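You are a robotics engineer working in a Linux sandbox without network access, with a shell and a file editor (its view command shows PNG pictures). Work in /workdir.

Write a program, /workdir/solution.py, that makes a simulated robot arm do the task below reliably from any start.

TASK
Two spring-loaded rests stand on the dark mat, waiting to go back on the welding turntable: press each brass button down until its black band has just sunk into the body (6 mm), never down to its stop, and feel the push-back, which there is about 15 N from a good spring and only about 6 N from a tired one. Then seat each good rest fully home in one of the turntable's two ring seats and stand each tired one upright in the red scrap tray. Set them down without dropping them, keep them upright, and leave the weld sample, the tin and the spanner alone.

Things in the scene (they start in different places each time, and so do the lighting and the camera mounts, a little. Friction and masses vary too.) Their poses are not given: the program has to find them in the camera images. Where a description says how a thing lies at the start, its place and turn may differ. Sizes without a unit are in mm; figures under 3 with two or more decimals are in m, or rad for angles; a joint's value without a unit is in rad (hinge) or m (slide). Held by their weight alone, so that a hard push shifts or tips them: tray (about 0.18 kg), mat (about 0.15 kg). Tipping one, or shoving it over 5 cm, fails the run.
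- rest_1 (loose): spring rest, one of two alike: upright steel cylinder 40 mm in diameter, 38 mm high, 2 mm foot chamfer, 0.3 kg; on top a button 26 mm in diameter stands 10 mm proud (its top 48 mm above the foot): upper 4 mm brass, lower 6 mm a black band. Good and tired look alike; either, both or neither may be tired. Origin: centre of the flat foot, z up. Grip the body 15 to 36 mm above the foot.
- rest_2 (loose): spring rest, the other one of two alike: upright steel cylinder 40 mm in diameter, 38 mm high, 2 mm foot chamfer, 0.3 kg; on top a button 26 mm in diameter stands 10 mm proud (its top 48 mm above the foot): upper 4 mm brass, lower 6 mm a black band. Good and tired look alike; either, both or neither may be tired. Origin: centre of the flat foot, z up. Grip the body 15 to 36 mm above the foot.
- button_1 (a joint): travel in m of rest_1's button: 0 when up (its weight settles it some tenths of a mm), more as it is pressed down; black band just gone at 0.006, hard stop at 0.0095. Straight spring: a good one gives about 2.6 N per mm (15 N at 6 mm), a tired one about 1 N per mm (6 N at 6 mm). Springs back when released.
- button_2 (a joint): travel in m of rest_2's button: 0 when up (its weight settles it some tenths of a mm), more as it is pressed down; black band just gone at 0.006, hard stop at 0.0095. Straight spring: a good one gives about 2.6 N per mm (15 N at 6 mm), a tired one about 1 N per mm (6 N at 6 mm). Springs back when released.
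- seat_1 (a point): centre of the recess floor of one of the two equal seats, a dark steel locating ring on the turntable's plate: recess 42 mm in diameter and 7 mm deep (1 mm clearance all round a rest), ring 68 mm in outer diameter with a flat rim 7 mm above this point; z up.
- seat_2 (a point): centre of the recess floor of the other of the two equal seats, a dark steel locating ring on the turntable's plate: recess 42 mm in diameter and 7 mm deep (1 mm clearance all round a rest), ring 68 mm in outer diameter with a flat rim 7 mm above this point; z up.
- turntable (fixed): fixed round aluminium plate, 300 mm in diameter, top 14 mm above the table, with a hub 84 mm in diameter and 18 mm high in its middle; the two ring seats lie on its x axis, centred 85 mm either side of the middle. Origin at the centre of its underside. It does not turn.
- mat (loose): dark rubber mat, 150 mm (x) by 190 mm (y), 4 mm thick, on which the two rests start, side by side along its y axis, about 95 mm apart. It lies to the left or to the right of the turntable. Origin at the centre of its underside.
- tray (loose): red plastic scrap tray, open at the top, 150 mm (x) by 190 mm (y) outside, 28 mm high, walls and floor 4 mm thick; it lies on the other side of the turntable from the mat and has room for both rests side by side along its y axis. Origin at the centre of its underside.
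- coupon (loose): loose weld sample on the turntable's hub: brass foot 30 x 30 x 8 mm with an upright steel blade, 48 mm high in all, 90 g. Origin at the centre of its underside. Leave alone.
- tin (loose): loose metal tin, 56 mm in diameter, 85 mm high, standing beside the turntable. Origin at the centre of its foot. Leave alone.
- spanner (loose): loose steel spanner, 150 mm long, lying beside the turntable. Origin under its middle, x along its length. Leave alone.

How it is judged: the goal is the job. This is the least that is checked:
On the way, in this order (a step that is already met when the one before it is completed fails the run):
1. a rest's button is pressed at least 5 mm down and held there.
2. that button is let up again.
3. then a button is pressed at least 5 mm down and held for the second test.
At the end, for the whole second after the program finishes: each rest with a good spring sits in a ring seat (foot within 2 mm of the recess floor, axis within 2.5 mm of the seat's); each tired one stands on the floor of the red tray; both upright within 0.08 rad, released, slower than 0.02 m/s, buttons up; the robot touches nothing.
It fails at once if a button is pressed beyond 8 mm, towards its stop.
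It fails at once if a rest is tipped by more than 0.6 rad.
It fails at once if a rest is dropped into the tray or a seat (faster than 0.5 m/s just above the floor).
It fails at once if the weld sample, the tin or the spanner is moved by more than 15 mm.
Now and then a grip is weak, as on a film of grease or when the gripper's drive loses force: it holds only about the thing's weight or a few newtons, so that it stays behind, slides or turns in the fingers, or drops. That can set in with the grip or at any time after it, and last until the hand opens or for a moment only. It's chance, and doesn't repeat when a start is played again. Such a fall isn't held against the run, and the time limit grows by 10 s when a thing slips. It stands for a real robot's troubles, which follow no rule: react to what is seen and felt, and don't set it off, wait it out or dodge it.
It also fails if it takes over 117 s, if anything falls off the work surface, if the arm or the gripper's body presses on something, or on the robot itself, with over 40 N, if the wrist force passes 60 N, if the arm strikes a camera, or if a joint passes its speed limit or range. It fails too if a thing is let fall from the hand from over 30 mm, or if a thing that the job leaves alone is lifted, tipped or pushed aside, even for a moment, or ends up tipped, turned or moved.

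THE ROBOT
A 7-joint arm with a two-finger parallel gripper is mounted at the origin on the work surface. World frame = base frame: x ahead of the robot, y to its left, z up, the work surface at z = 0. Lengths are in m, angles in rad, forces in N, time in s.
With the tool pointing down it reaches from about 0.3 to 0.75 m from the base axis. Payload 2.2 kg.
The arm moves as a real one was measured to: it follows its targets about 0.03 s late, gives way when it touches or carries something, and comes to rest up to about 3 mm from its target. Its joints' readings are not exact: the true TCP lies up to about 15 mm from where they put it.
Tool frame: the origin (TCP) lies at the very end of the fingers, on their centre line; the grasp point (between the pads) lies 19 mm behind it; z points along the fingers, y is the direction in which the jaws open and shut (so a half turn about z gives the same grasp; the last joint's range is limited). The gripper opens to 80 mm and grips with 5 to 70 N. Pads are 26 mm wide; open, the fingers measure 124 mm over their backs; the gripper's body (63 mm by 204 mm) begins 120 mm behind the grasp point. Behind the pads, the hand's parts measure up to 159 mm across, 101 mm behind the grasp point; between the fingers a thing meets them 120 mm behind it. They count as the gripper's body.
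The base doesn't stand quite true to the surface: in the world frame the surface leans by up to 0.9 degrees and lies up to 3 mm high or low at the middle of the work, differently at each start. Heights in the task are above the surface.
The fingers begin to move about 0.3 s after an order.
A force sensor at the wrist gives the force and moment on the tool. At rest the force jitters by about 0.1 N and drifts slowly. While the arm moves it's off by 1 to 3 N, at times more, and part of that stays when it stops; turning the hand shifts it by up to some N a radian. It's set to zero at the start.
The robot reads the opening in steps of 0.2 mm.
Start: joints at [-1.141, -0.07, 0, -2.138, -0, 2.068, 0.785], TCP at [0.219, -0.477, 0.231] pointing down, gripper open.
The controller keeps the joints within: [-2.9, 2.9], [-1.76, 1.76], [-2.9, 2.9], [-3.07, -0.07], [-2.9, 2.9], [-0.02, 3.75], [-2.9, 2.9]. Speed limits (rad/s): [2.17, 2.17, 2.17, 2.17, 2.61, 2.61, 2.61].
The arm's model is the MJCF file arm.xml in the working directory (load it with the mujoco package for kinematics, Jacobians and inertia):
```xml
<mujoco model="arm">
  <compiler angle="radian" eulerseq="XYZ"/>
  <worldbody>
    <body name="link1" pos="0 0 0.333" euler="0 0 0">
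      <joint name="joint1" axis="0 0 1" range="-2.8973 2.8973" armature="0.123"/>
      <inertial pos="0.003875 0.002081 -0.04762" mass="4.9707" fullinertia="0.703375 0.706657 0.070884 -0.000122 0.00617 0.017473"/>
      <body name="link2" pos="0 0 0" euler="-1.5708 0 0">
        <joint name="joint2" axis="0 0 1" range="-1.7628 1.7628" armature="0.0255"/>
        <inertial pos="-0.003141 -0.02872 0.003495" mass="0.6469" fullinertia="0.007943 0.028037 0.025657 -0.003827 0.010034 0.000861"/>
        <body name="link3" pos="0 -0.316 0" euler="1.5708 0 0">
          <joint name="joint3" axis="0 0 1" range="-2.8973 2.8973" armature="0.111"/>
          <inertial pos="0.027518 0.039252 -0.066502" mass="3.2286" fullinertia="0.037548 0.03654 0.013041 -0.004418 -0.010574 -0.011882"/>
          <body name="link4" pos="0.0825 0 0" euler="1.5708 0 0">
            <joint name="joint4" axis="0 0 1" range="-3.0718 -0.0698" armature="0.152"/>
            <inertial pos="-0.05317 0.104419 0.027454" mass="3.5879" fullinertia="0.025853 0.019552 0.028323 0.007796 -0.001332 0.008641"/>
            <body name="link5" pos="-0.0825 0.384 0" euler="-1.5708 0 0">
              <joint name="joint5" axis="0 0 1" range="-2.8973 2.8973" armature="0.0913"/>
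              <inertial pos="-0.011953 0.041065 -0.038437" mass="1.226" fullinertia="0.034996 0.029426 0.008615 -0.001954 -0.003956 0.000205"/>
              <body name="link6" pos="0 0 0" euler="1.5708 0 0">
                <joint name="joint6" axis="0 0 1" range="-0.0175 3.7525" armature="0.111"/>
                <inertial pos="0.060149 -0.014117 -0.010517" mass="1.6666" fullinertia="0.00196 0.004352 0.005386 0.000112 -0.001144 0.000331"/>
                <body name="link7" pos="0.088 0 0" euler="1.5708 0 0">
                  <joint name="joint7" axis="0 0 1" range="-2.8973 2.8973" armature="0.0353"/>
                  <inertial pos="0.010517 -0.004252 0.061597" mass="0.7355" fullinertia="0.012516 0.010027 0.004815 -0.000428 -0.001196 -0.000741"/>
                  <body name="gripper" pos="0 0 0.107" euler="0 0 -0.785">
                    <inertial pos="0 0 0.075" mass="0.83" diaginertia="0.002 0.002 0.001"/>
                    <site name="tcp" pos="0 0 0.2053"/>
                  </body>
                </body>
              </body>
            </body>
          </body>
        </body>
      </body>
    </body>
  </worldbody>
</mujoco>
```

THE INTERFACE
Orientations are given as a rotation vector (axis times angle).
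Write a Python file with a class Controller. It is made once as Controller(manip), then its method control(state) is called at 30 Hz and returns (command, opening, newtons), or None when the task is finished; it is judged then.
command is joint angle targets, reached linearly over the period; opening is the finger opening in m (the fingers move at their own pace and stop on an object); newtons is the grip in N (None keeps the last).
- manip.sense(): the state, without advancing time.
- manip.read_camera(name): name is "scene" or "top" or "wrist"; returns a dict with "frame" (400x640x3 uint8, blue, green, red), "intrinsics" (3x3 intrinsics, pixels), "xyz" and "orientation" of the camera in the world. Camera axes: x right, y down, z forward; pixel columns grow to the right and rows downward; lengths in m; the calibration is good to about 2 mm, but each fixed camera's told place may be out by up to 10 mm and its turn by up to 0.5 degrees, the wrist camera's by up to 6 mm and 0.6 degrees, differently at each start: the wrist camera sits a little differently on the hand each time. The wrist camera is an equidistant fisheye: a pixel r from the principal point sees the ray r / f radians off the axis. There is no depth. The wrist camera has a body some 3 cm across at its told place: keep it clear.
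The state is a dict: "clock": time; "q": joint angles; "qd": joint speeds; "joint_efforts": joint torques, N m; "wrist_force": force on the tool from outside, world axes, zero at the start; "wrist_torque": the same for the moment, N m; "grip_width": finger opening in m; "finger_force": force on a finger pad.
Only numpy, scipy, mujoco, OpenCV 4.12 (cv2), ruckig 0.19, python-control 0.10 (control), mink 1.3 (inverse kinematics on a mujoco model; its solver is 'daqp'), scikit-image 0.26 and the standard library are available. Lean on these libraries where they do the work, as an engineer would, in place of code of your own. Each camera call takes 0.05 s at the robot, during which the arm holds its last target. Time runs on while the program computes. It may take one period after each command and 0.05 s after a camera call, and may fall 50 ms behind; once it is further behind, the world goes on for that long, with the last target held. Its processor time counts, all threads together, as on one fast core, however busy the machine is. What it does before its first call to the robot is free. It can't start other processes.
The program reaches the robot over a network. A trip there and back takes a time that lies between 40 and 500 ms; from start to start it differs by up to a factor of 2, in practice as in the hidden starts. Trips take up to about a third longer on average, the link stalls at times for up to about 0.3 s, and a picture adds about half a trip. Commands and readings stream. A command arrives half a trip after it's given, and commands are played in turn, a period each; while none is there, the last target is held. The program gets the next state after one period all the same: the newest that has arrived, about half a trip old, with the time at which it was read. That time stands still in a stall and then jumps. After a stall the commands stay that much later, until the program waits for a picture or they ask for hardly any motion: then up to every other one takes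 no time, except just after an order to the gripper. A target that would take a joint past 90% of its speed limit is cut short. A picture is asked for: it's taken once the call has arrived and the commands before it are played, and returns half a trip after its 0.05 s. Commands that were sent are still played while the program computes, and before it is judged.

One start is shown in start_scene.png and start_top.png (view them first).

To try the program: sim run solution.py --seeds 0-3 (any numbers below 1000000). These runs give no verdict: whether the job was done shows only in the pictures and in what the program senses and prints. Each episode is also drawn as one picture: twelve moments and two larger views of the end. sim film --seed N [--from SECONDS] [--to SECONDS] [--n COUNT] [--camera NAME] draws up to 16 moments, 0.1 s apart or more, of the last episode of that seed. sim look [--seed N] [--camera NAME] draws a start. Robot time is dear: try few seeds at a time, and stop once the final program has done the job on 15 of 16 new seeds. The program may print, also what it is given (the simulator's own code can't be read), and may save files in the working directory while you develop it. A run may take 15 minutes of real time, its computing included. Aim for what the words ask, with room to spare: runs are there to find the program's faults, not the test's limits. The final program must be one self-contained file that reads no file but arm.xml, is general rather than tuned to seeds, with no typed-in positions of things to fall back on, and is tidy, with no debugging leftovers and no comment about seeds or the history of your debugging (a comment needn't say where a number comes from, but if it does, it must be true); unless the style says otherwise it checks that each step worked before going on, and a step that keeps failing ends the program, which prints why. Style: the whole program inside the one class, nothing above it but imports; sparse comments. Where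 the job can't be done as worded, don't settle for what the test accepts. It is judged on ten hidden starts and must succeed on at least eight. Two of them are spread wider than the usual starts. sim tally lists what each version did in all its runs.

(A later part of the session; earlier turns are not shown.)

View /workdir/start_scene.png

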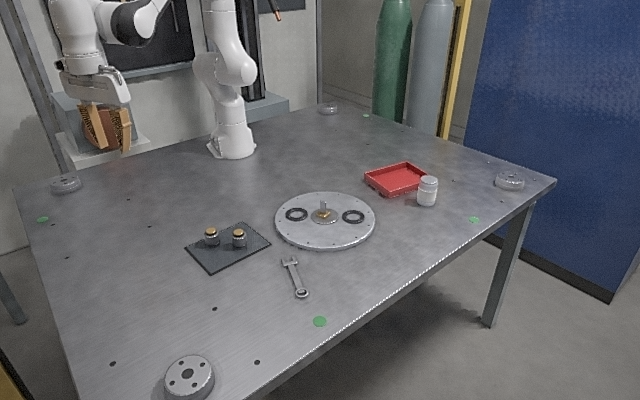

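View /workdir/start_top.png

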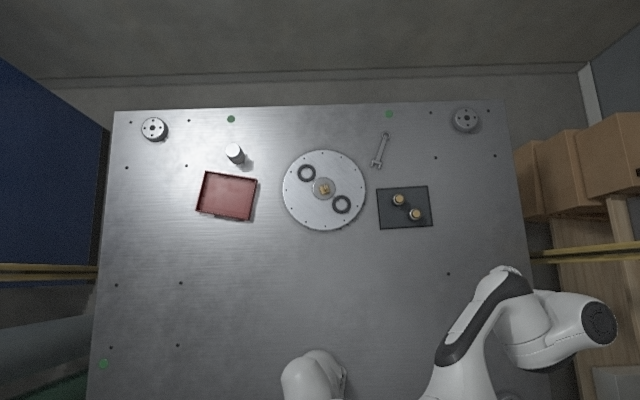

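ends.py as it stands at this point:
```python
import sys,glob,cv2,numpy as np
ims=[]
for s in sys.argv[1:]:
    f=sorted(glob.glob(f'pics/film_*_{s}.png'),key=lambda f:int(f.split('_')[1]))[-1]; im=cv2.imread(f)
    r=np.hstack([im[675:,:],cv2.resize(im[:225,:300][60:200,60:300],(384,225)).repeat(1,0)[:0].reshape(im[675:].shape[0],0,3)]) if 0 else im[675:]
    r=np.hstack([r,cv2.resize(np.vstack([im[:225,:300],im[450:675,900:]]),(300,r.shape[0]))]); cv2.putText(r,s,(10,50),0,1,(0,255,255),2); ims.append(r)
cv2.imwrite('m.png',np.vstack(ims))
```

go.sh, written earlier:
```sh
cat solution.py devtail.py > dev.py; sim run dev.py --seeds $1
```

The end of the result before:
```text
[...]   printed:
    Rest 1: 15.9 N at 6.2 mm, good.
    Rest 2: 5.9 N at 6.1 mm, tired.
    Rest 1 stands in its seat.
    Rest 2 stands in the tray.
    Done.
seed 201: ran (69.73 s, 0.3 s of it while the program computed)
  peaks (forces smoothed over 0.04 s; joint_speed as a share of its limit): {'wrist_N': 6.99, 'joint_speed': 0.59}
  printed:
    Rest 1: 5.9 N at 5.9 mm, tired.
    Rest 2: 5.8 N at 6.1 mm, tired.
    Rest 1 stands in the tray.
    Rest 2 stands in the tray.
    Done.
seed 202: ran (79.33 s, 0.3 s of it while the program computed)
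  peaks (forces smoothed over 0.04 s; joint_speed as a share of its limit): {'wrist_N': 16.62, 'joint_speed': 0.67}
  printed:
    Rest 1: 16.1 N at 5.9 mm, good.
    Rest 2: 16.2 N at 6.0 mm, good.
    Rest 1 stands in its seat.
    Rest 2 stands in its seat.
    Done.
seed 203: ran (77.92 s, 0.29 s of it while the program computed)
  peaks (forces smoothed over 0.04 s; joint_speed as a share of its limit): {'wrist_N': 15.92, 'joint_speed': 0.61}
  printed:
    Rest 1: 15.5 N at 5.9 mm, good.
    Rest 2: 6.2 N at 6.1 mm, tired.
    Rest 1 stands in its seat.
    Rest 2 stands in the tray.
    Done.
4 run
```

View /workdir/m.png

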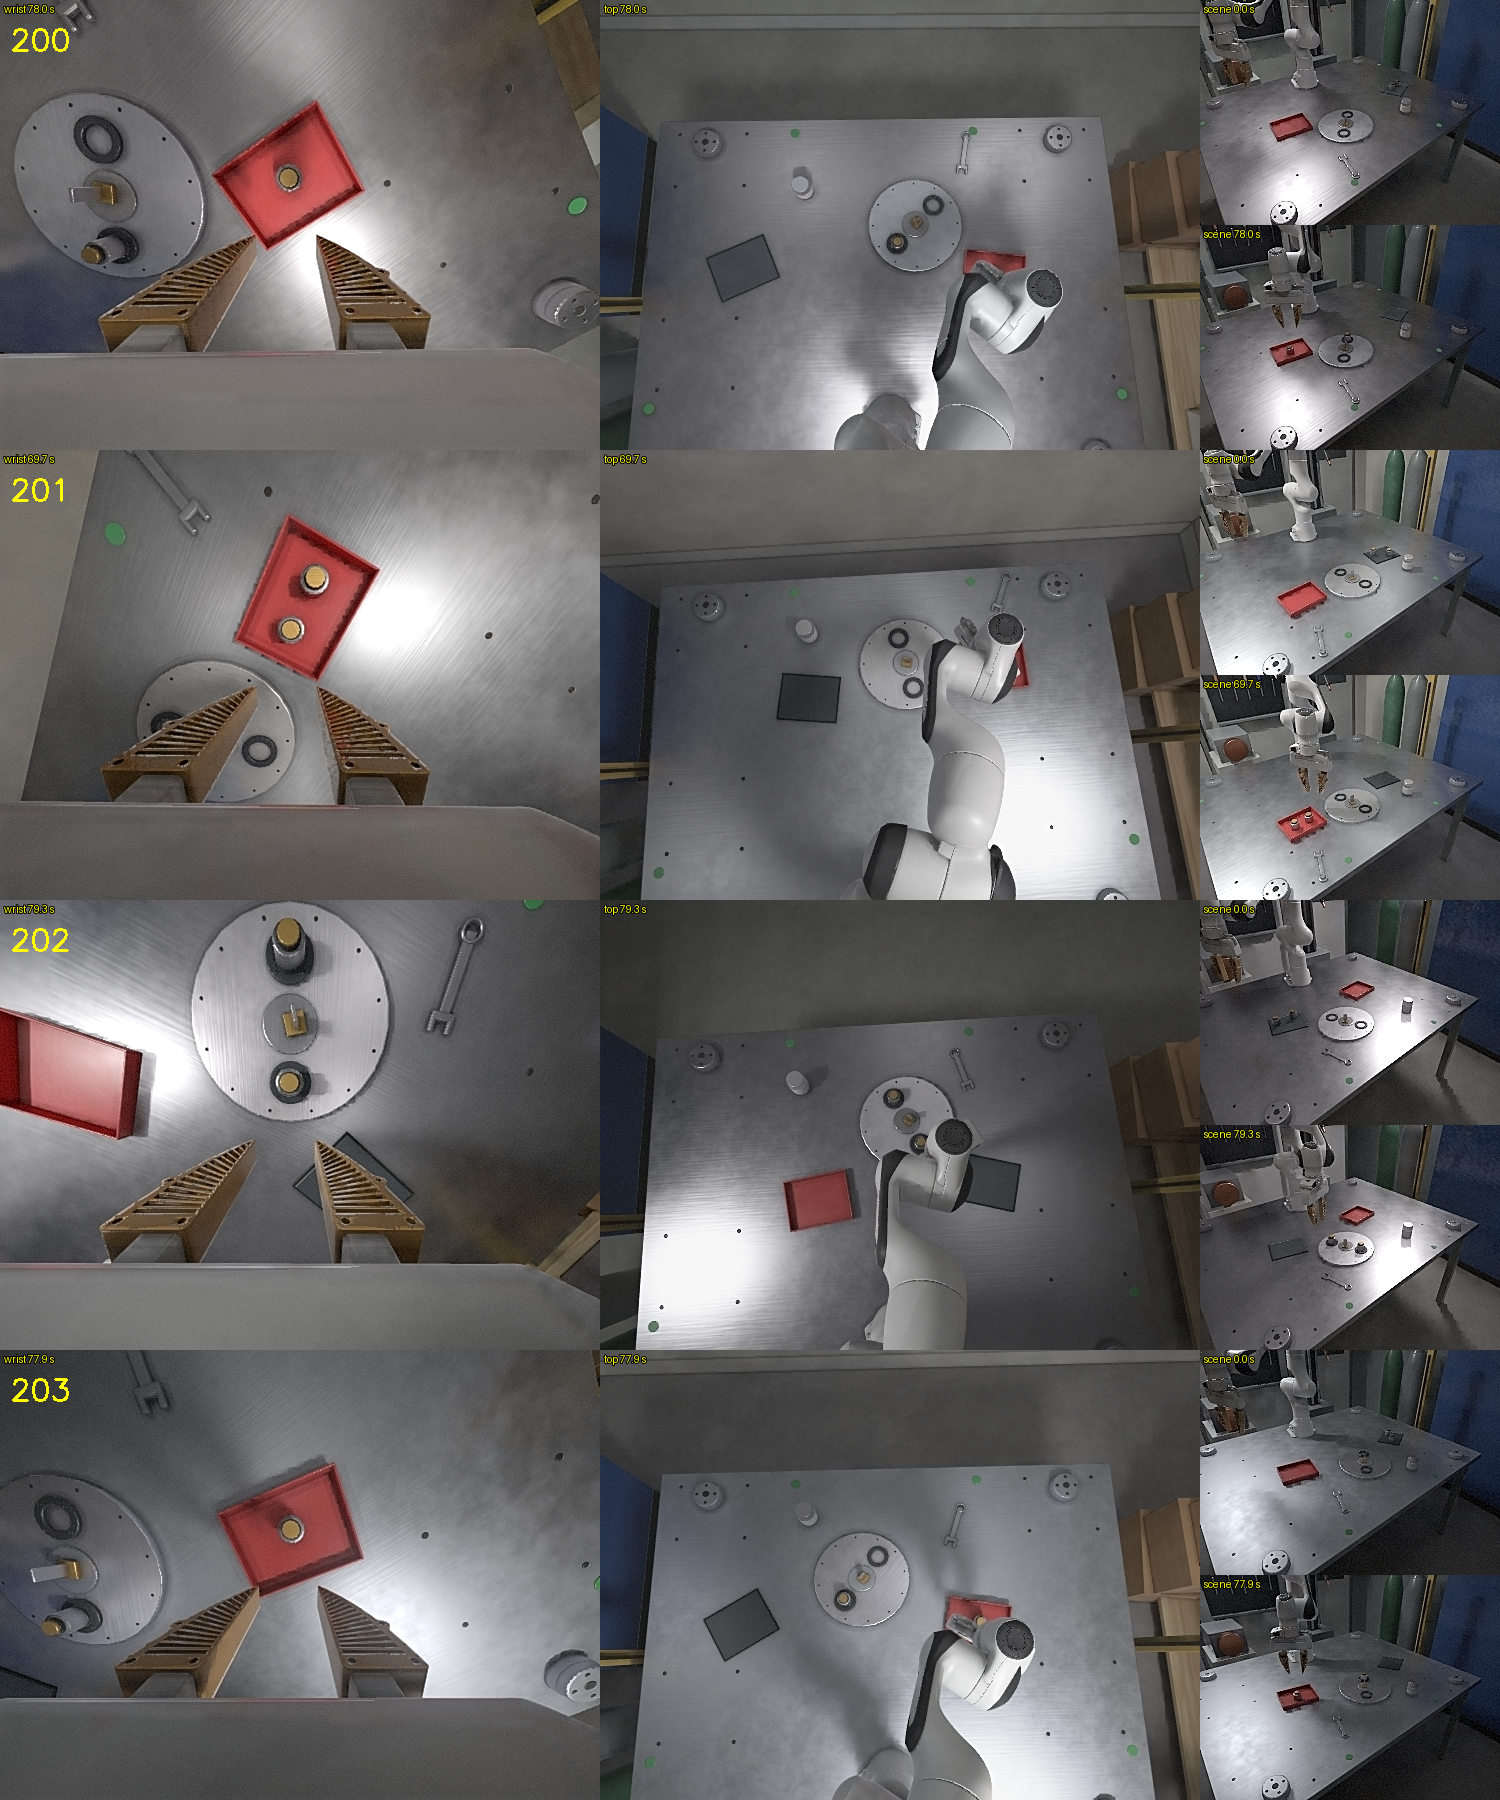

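```bash
cd /workdir; sim run solution.py --seeds 204-207 | grep -v drawn; python ends.py 204 205 206 207; cp m.png p.png;  sim run solution.py --seeds 208-211 | grep -v drawn; python ends.py 208 209 210 211
```

View /workdir/p.png

View /workdir/m.png

```text
seed 204: ran (79.11 s, 0.28 s of it while the program computed)
  peaks (forces smoothed over 0.04 s; joint_speed as a share of its limit): {'wrist_N': 16.26, 'joint_speed': 0.58}
  printed:
    Rest 1: 15.9 N at 6.0 mm, good.
    Rest 2: 15.8 N at 6.1 mm, good.
    Rest 1 stands in its seat.
    Rest 2 stands in its seat.
    Done.
seed 205: ran (73.78 s, 0.28 s of it while the program computed)
  peaks (forces smoothed over 0.04 s; joint_speed as a share of its limit): {'wrist_N': 8.91, 'joint_speed': 0.61}
  printed:
    Rest 1: 5.7 N at 6.0 mm, tired.
    Rest 2: 6.3 N at 6.1 mm, tired.
    Rest 1 stands in the tray.
    Rest 2 stands in the tray.
    Done.
seed 206: ran (72.58 s, 0.29 s of it while the program computed)
  peaks (forces smoothed over 0.04 s; joint_speed as a share of its limit): {'wrist_N': 15.71, 'joint_speed': 0.63}
  printed:
    Rest 1: 15.3 N at 6.0 mm, good.
    Rest 2: 6.1 N at 6.2 mm, tired.
    Rest 1 stands in its seat.
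    Rest 2 stands in the tray.
    Done.
seed 207: ran (74.86 s, 0.31 s of it while the program computed)
  peaks (forces smoothed over 0.04 s; joint_speed as a share of its limit): {'wrist_N': 9.86, 'joint_speed': 0.61}
  printed:
    Rest 1: 5.8 N at 6.1 mm, tired.
    Rest 2: 6.3 N at 6.2 mm, tired.
    Rest 1 stands in the tray.
    Rest 2 stands in the tray.
    Done.
4 run
seed 208: ran (86.26 s, 0.28 s of it while the program computed)
  peaks (forces smoothed over 0.04 s; joint_speed as a share of its limit): {'wrist_N': 16.39, 'joint_speed': 0.69}
  printed:
    Rest 1: 16.0 N at 6.1 mm, good.
    Rest 2: 15.9 N at 6.0 mm, good.
    Rest 1 stands in its seat.
    Rest 2 stands in its seat.
    Done.
seed 209: ran (84.45 s, 0.28 s of it while the program computed)
  peaks (forces smoothed over 0.04 s; joint_speed as a share of its limit): {'wrist_N': 16.55, 'joint_speed': 0.64}
  printed:
    Rest 1: 16.0 N at 6.0 mm, good.
    Rest 2: 6.1 N at 6.0 mm, tired.
    Rest 1 stands in its seat.
    Rest 2 slid as it was lifted.
    Rest 2 stands in the tray.
    Done.
seed 210: ran (75.71 s, 0.27 s of it while the program computed)
  peaks (forces smoothed over 0.04 s; joint_speed as a share of its limit): {'wrist_N': 10.41, 'joint_speed': 0.63}
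  printed:
    Rest 1: 5.9 N at 5.9 mm, tired.
    Rest 2: 6.0 N at 6.1 mm, tired.
    Rest 1 stands in the tray.
    Rest 2 stands in the tray.
    Done.
seed 211: ran (86.05 s, 0.25 s of it while the program computed)
  peaks (forces smoothed over 0.04 s; joint_speed as a share of its limit): {'wrist_N': 15.74, 'joint_speed': 0.59}
  printed:
    Rest 1: 15.4 N at 6.0 mm, good.
    Rest 2: 6.0 N at 6.0 mm, tired.
    Rest 1 stands in its seat.
    Rest 2 fell from the hand.
    Rest 2 stands in the tray.
    Done.
4 run
```

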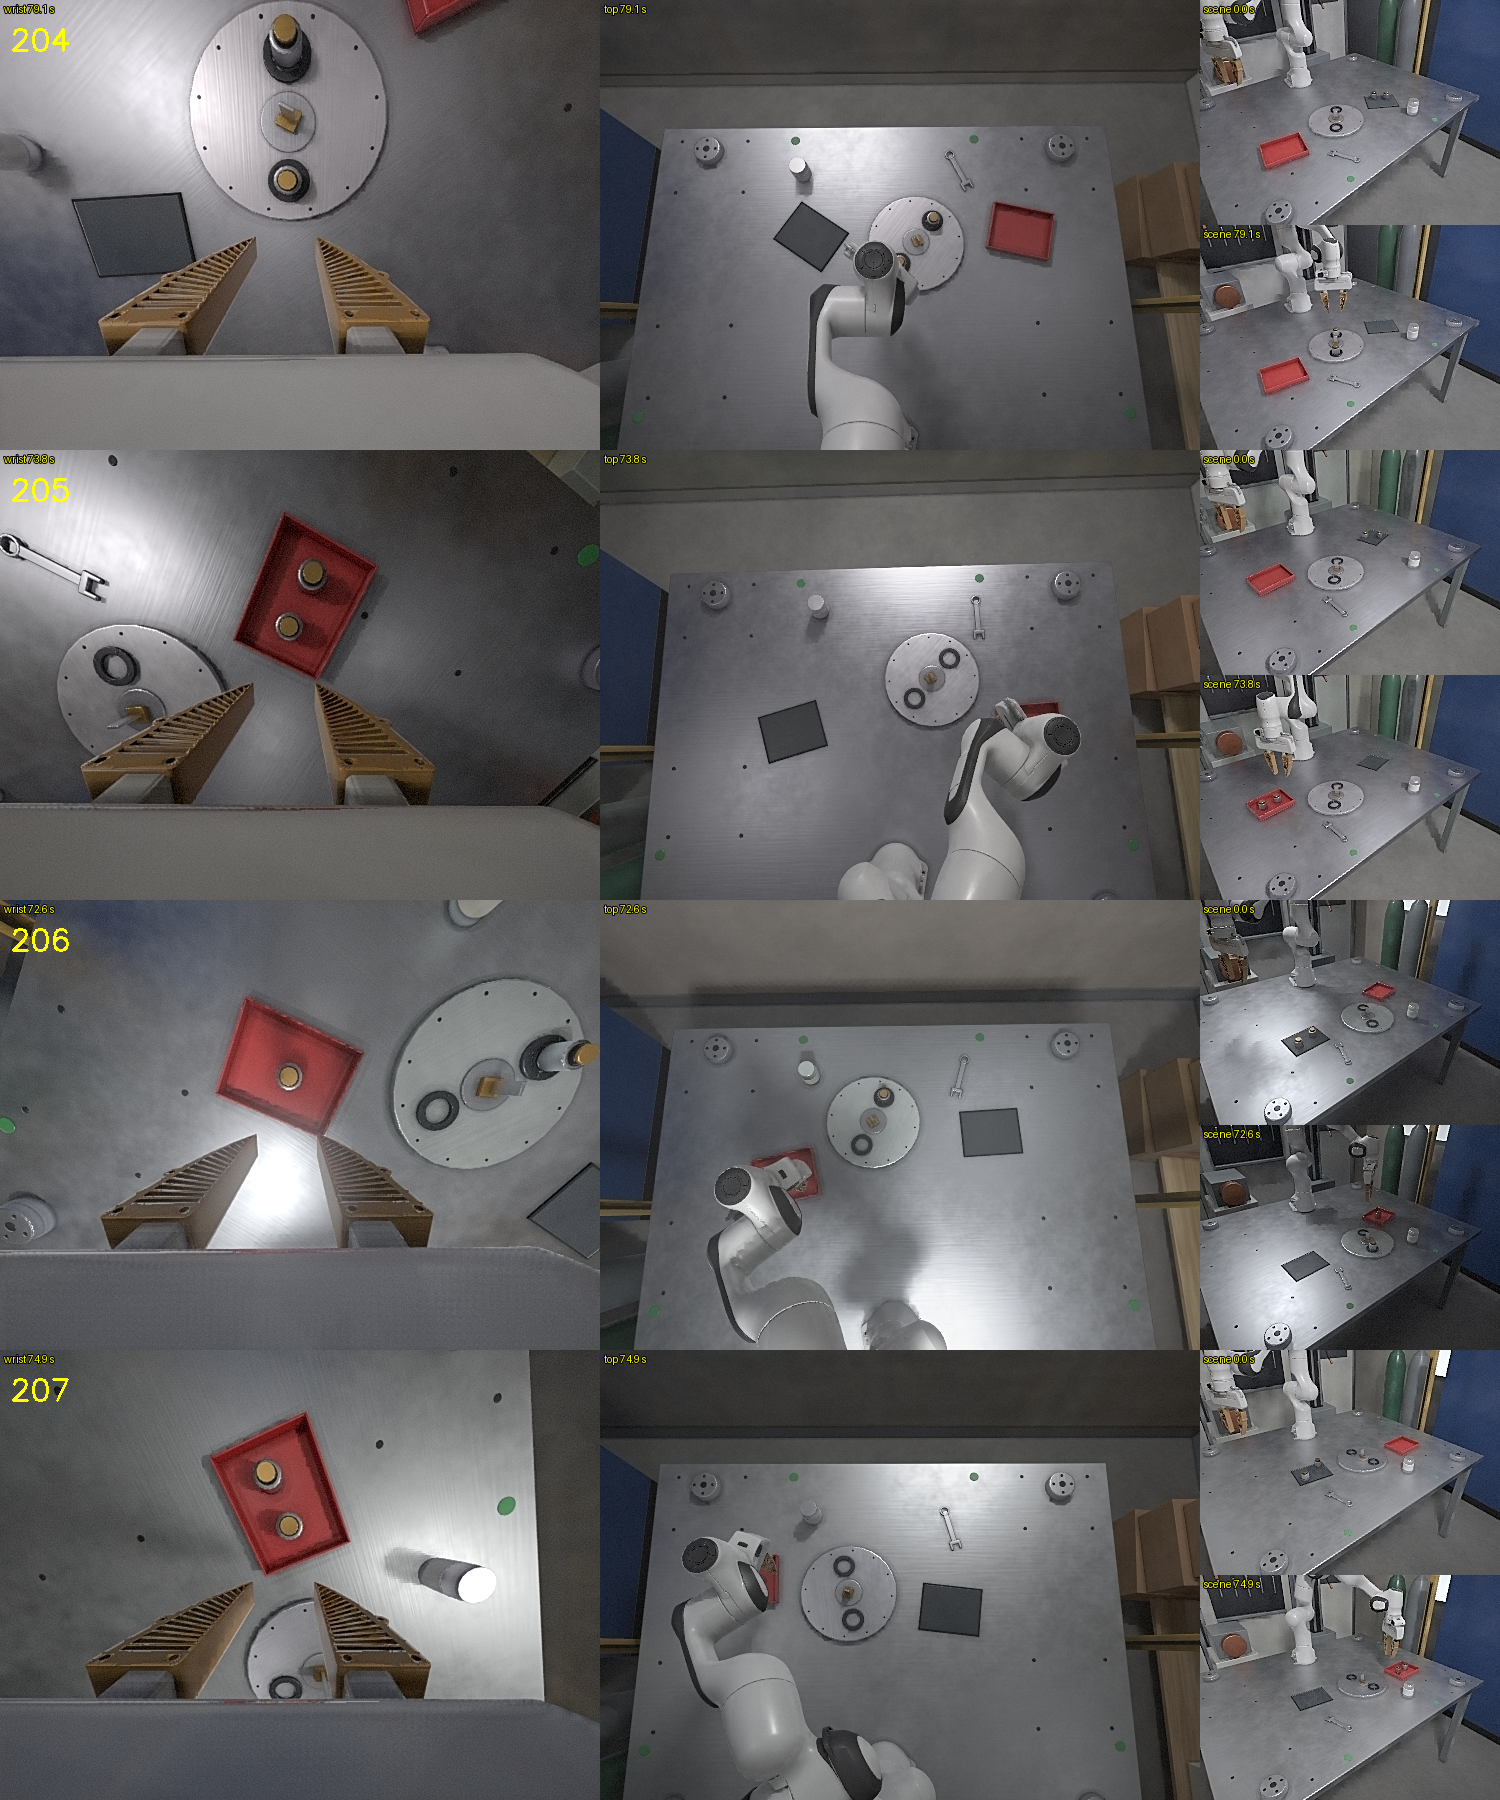

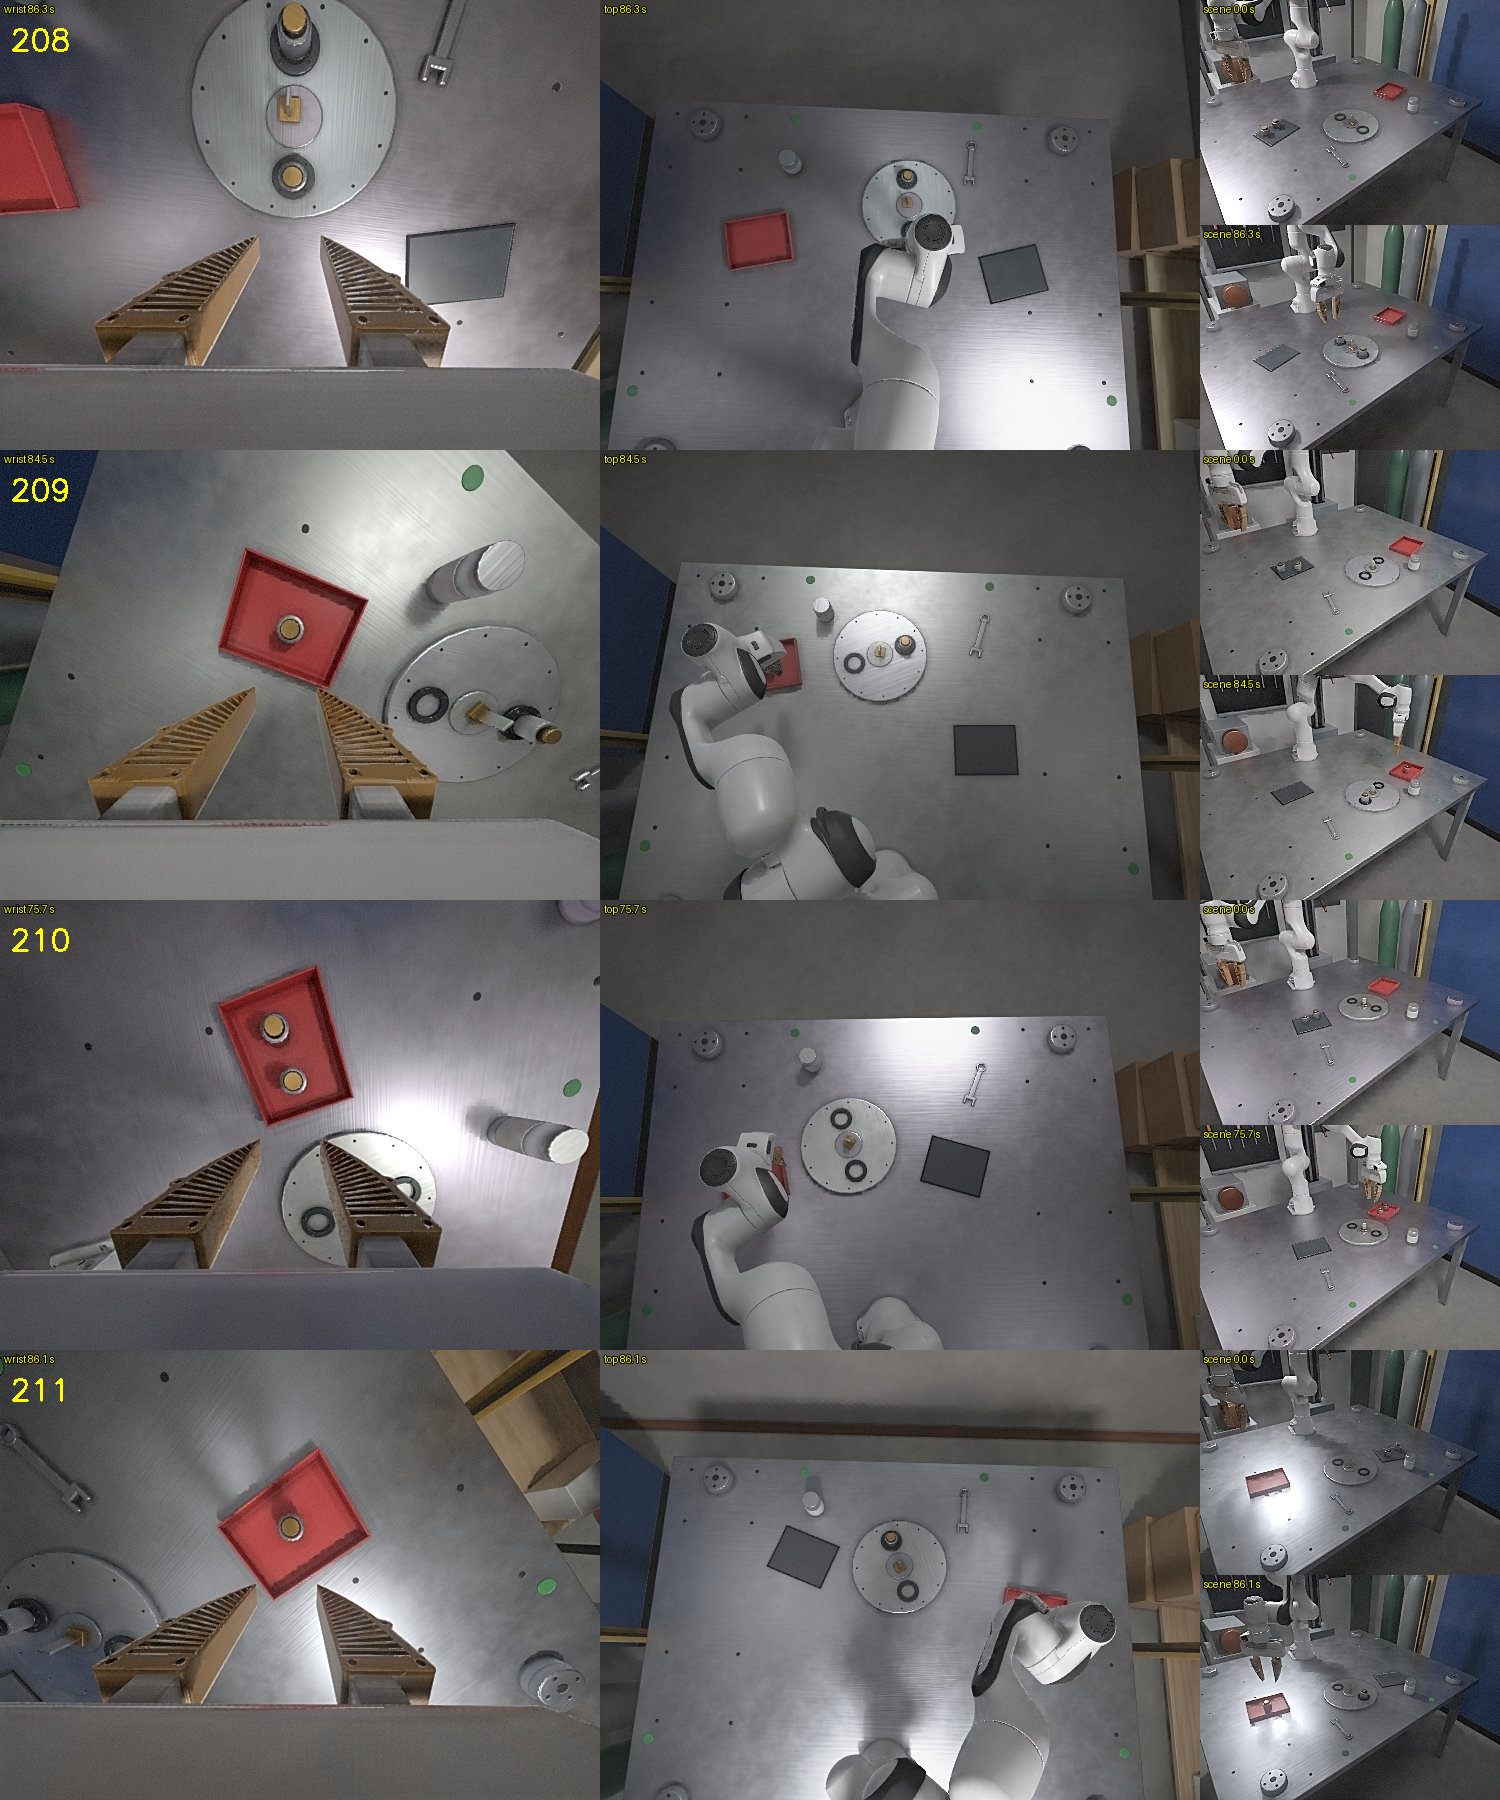

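```bash
cd /workdir; sim film --seed 211 --from 58 --to 73 --n 16 --camera wrist | tee f.txt; cp $(grep -o '/workdir/pics/[^ ]*png' f.txt) p.png; sim run solution.py --seeds 212-215 | grep -v drawn; python ends.py 212 213 214 215; sim tally | tail -3
```

View /workdir/p.png

View /workdir/m.png

```text
picture: /workdir/pics/part_1_211.png
seed 212: ran (77.17 s, 0.26 s of it while the program computed)
  peaks (forces smoothed over 0.04 s; joint_speed as a share of its limit): {'wrist_N': 9.23, 'joint_speed': 0.67}
  printed:
    Rest 1: 6.0 N at 6.1 mm, tired.
    Rest 2: 6.1 N at 5.9 mm, tired.
    Rest 1 stands in the tray.
    Rest 2 stands in the tray.
    Done.
seed 213: ran (88.36 s, 0.28 s of it while the program computed)
  peaks (forces smoothed over 0.04 s; joint_speed as a share of its limit): {'wrist_N': 15.58, 'joint_speed': 0.59}
  printed:
    Rest 1: 15.3 N at 6.0 mm, good.
    Rest 2: 6.0 N at 6.1 mm, tired.
    Rest 1 stands in its seat.
    Rest 2 slid as it was lifted.
    Rest 2 stands in the tray.
    Done.
seed 214: ran (85.87 s, 0.27 s of it while the program computed)
  peaks (forces smoothed over 0.04 s; joint_speed as a share of its limit): {'wrist_N': 16.62, 'joint_speed': 0.65}
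  printed:
    Rest 1: 16.3 N at 6.1 mm, good.
    Rest 2: 16.0 N at 6.0 mm, good.
    Rest 1 stands in its seat.
    Rest 2 stands in its seat.
    Done.
seed 215: ran (72.66 s, 0.26 s of it while the program computed)
  peaks (forces smoothed over 0.04 s; joint_speed as a share of its limit): {'wrist_N': 16.59, 'joint_speed': 0.62}
  printed:
    Rest 1: 16.0 N at 6.1 mm, good.
    Rest 2: 5.9 N at 6.0 mm, tired.
    Rest 1 stands in its seat.
    Rest 2 stands in the tray.
    Done.
4 run
version 9, solution.py: 16 runs, on seeds 100-115; peak wrist force 15 N, highest fall 0 mm, largest shift of a thing to be left alone 0 mm
version 10, dev3.py: 2 runs, on seeds 2,5; peak wrist force 15 N, highest fall 0 mm, largest shift of a thing to be left alone 0 mm
version 11, solution.py as it stands: 16 runs, on seeds 200-215; peak wrist force 17 N, highest fall 0 mm, largest shift of a thing to be left alone 0 mm
```

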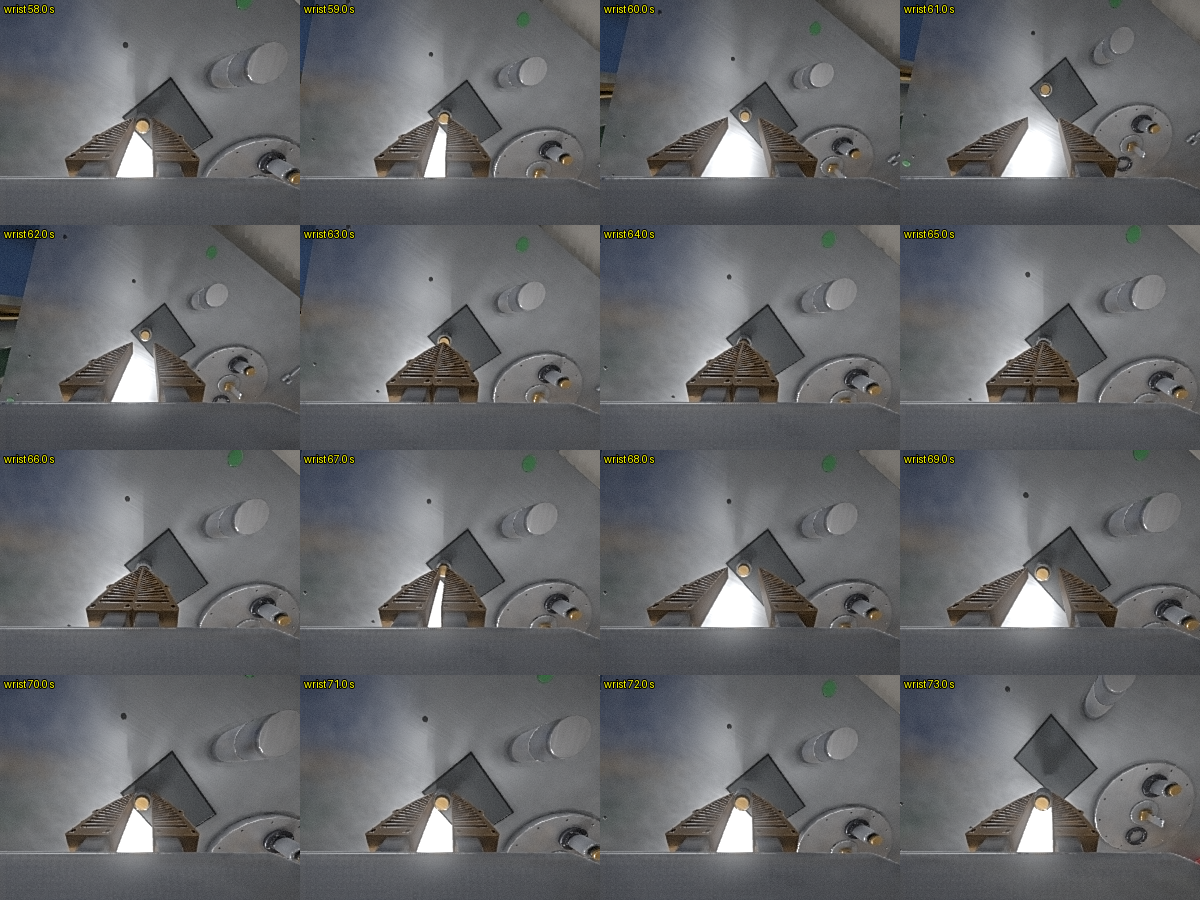

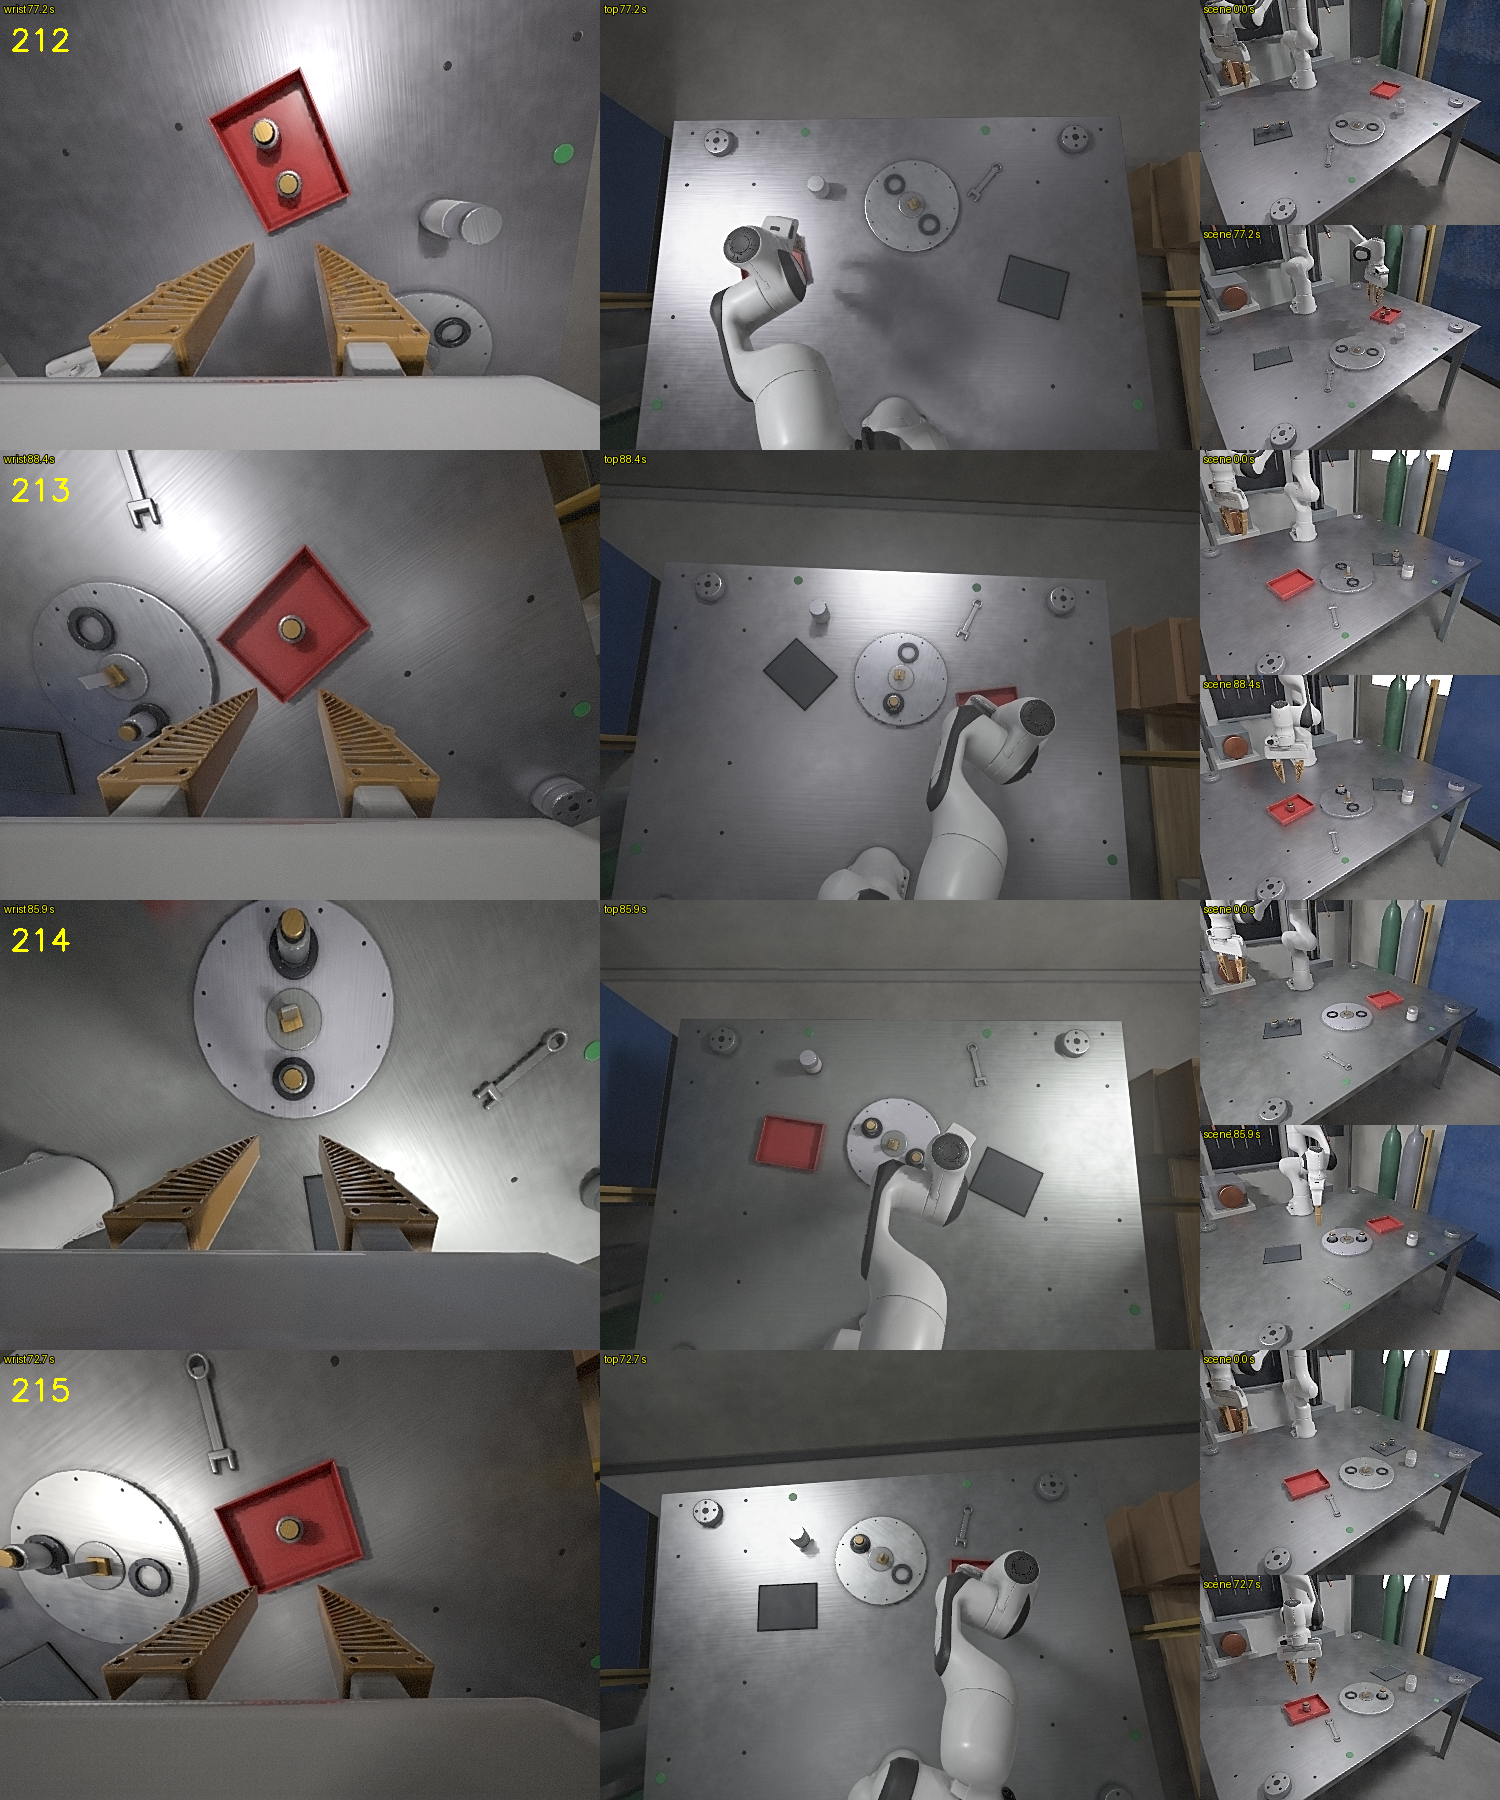

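```bash
cd /workdir; mkdir -p scratch; mv a0.py base.py dev*.py ed.py ends.py f?.py f.txt go.sh m.png p.png off.py plot.py probe*.py show.py src.py strip.py t?.py d scratch/; rm -rf __pycache__; ls; grep -nE "note|pickle|seed|open\(" solution.py; grep -n "#" solution.py; wc -l solution.py; sim tally | tail -1
```

```text
arm.xml
pics
scratch
solution.py
start_scene.png
start_top.png
29:    GOOD_SPRING = 1700.0  # N/m, between a tired and a good one
30:    ARM_STIFFNESS = 3200.0  # N/m
31:    TIP_STIFFNESS = 11000.0  # N/m, fingertips and mat together: give that the joint readings do not show
32:    GRIP_DEPTH = 0.035  # fingertips below the button's top
34:    SAFE_HEIGHT = 0.125  # fingertips above the table, clear of everything
35:    CARRY_HEIGHT = 0.068  # foot above the table, so that a slip is only a short fall
78:    # The job
96:                # The arm may be hiding something: swing it away from the work.
192:            # The arm gives as well: the first step shows how much further than the button it must be sent.
197:            # Giving way sideways keeps the push along the button's axis.
209:            # Turning the hand cannot show how high the camera sits on it; this touch does.
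284:        trim = self.goal - self.tcp()  # the arm comes to rest a little off its target
309:            # A rest that has moved in the picture is taken to have slid along the fingers.
334:            # On the rim, the moment about the foot tells on which side it bears.
409:    # Room to move
447:    # Motion
552:    # Vision
651:            # Where a ring's wall faces the camera, its outline runs along the wall's foot.
714 solution.py
version 11, solution.py as it stands: 16 runs, on seeds 200-215; peak wrist force 17 N, highest fall 0 mm, largest shift of a thing to be left alone 0 mm
```

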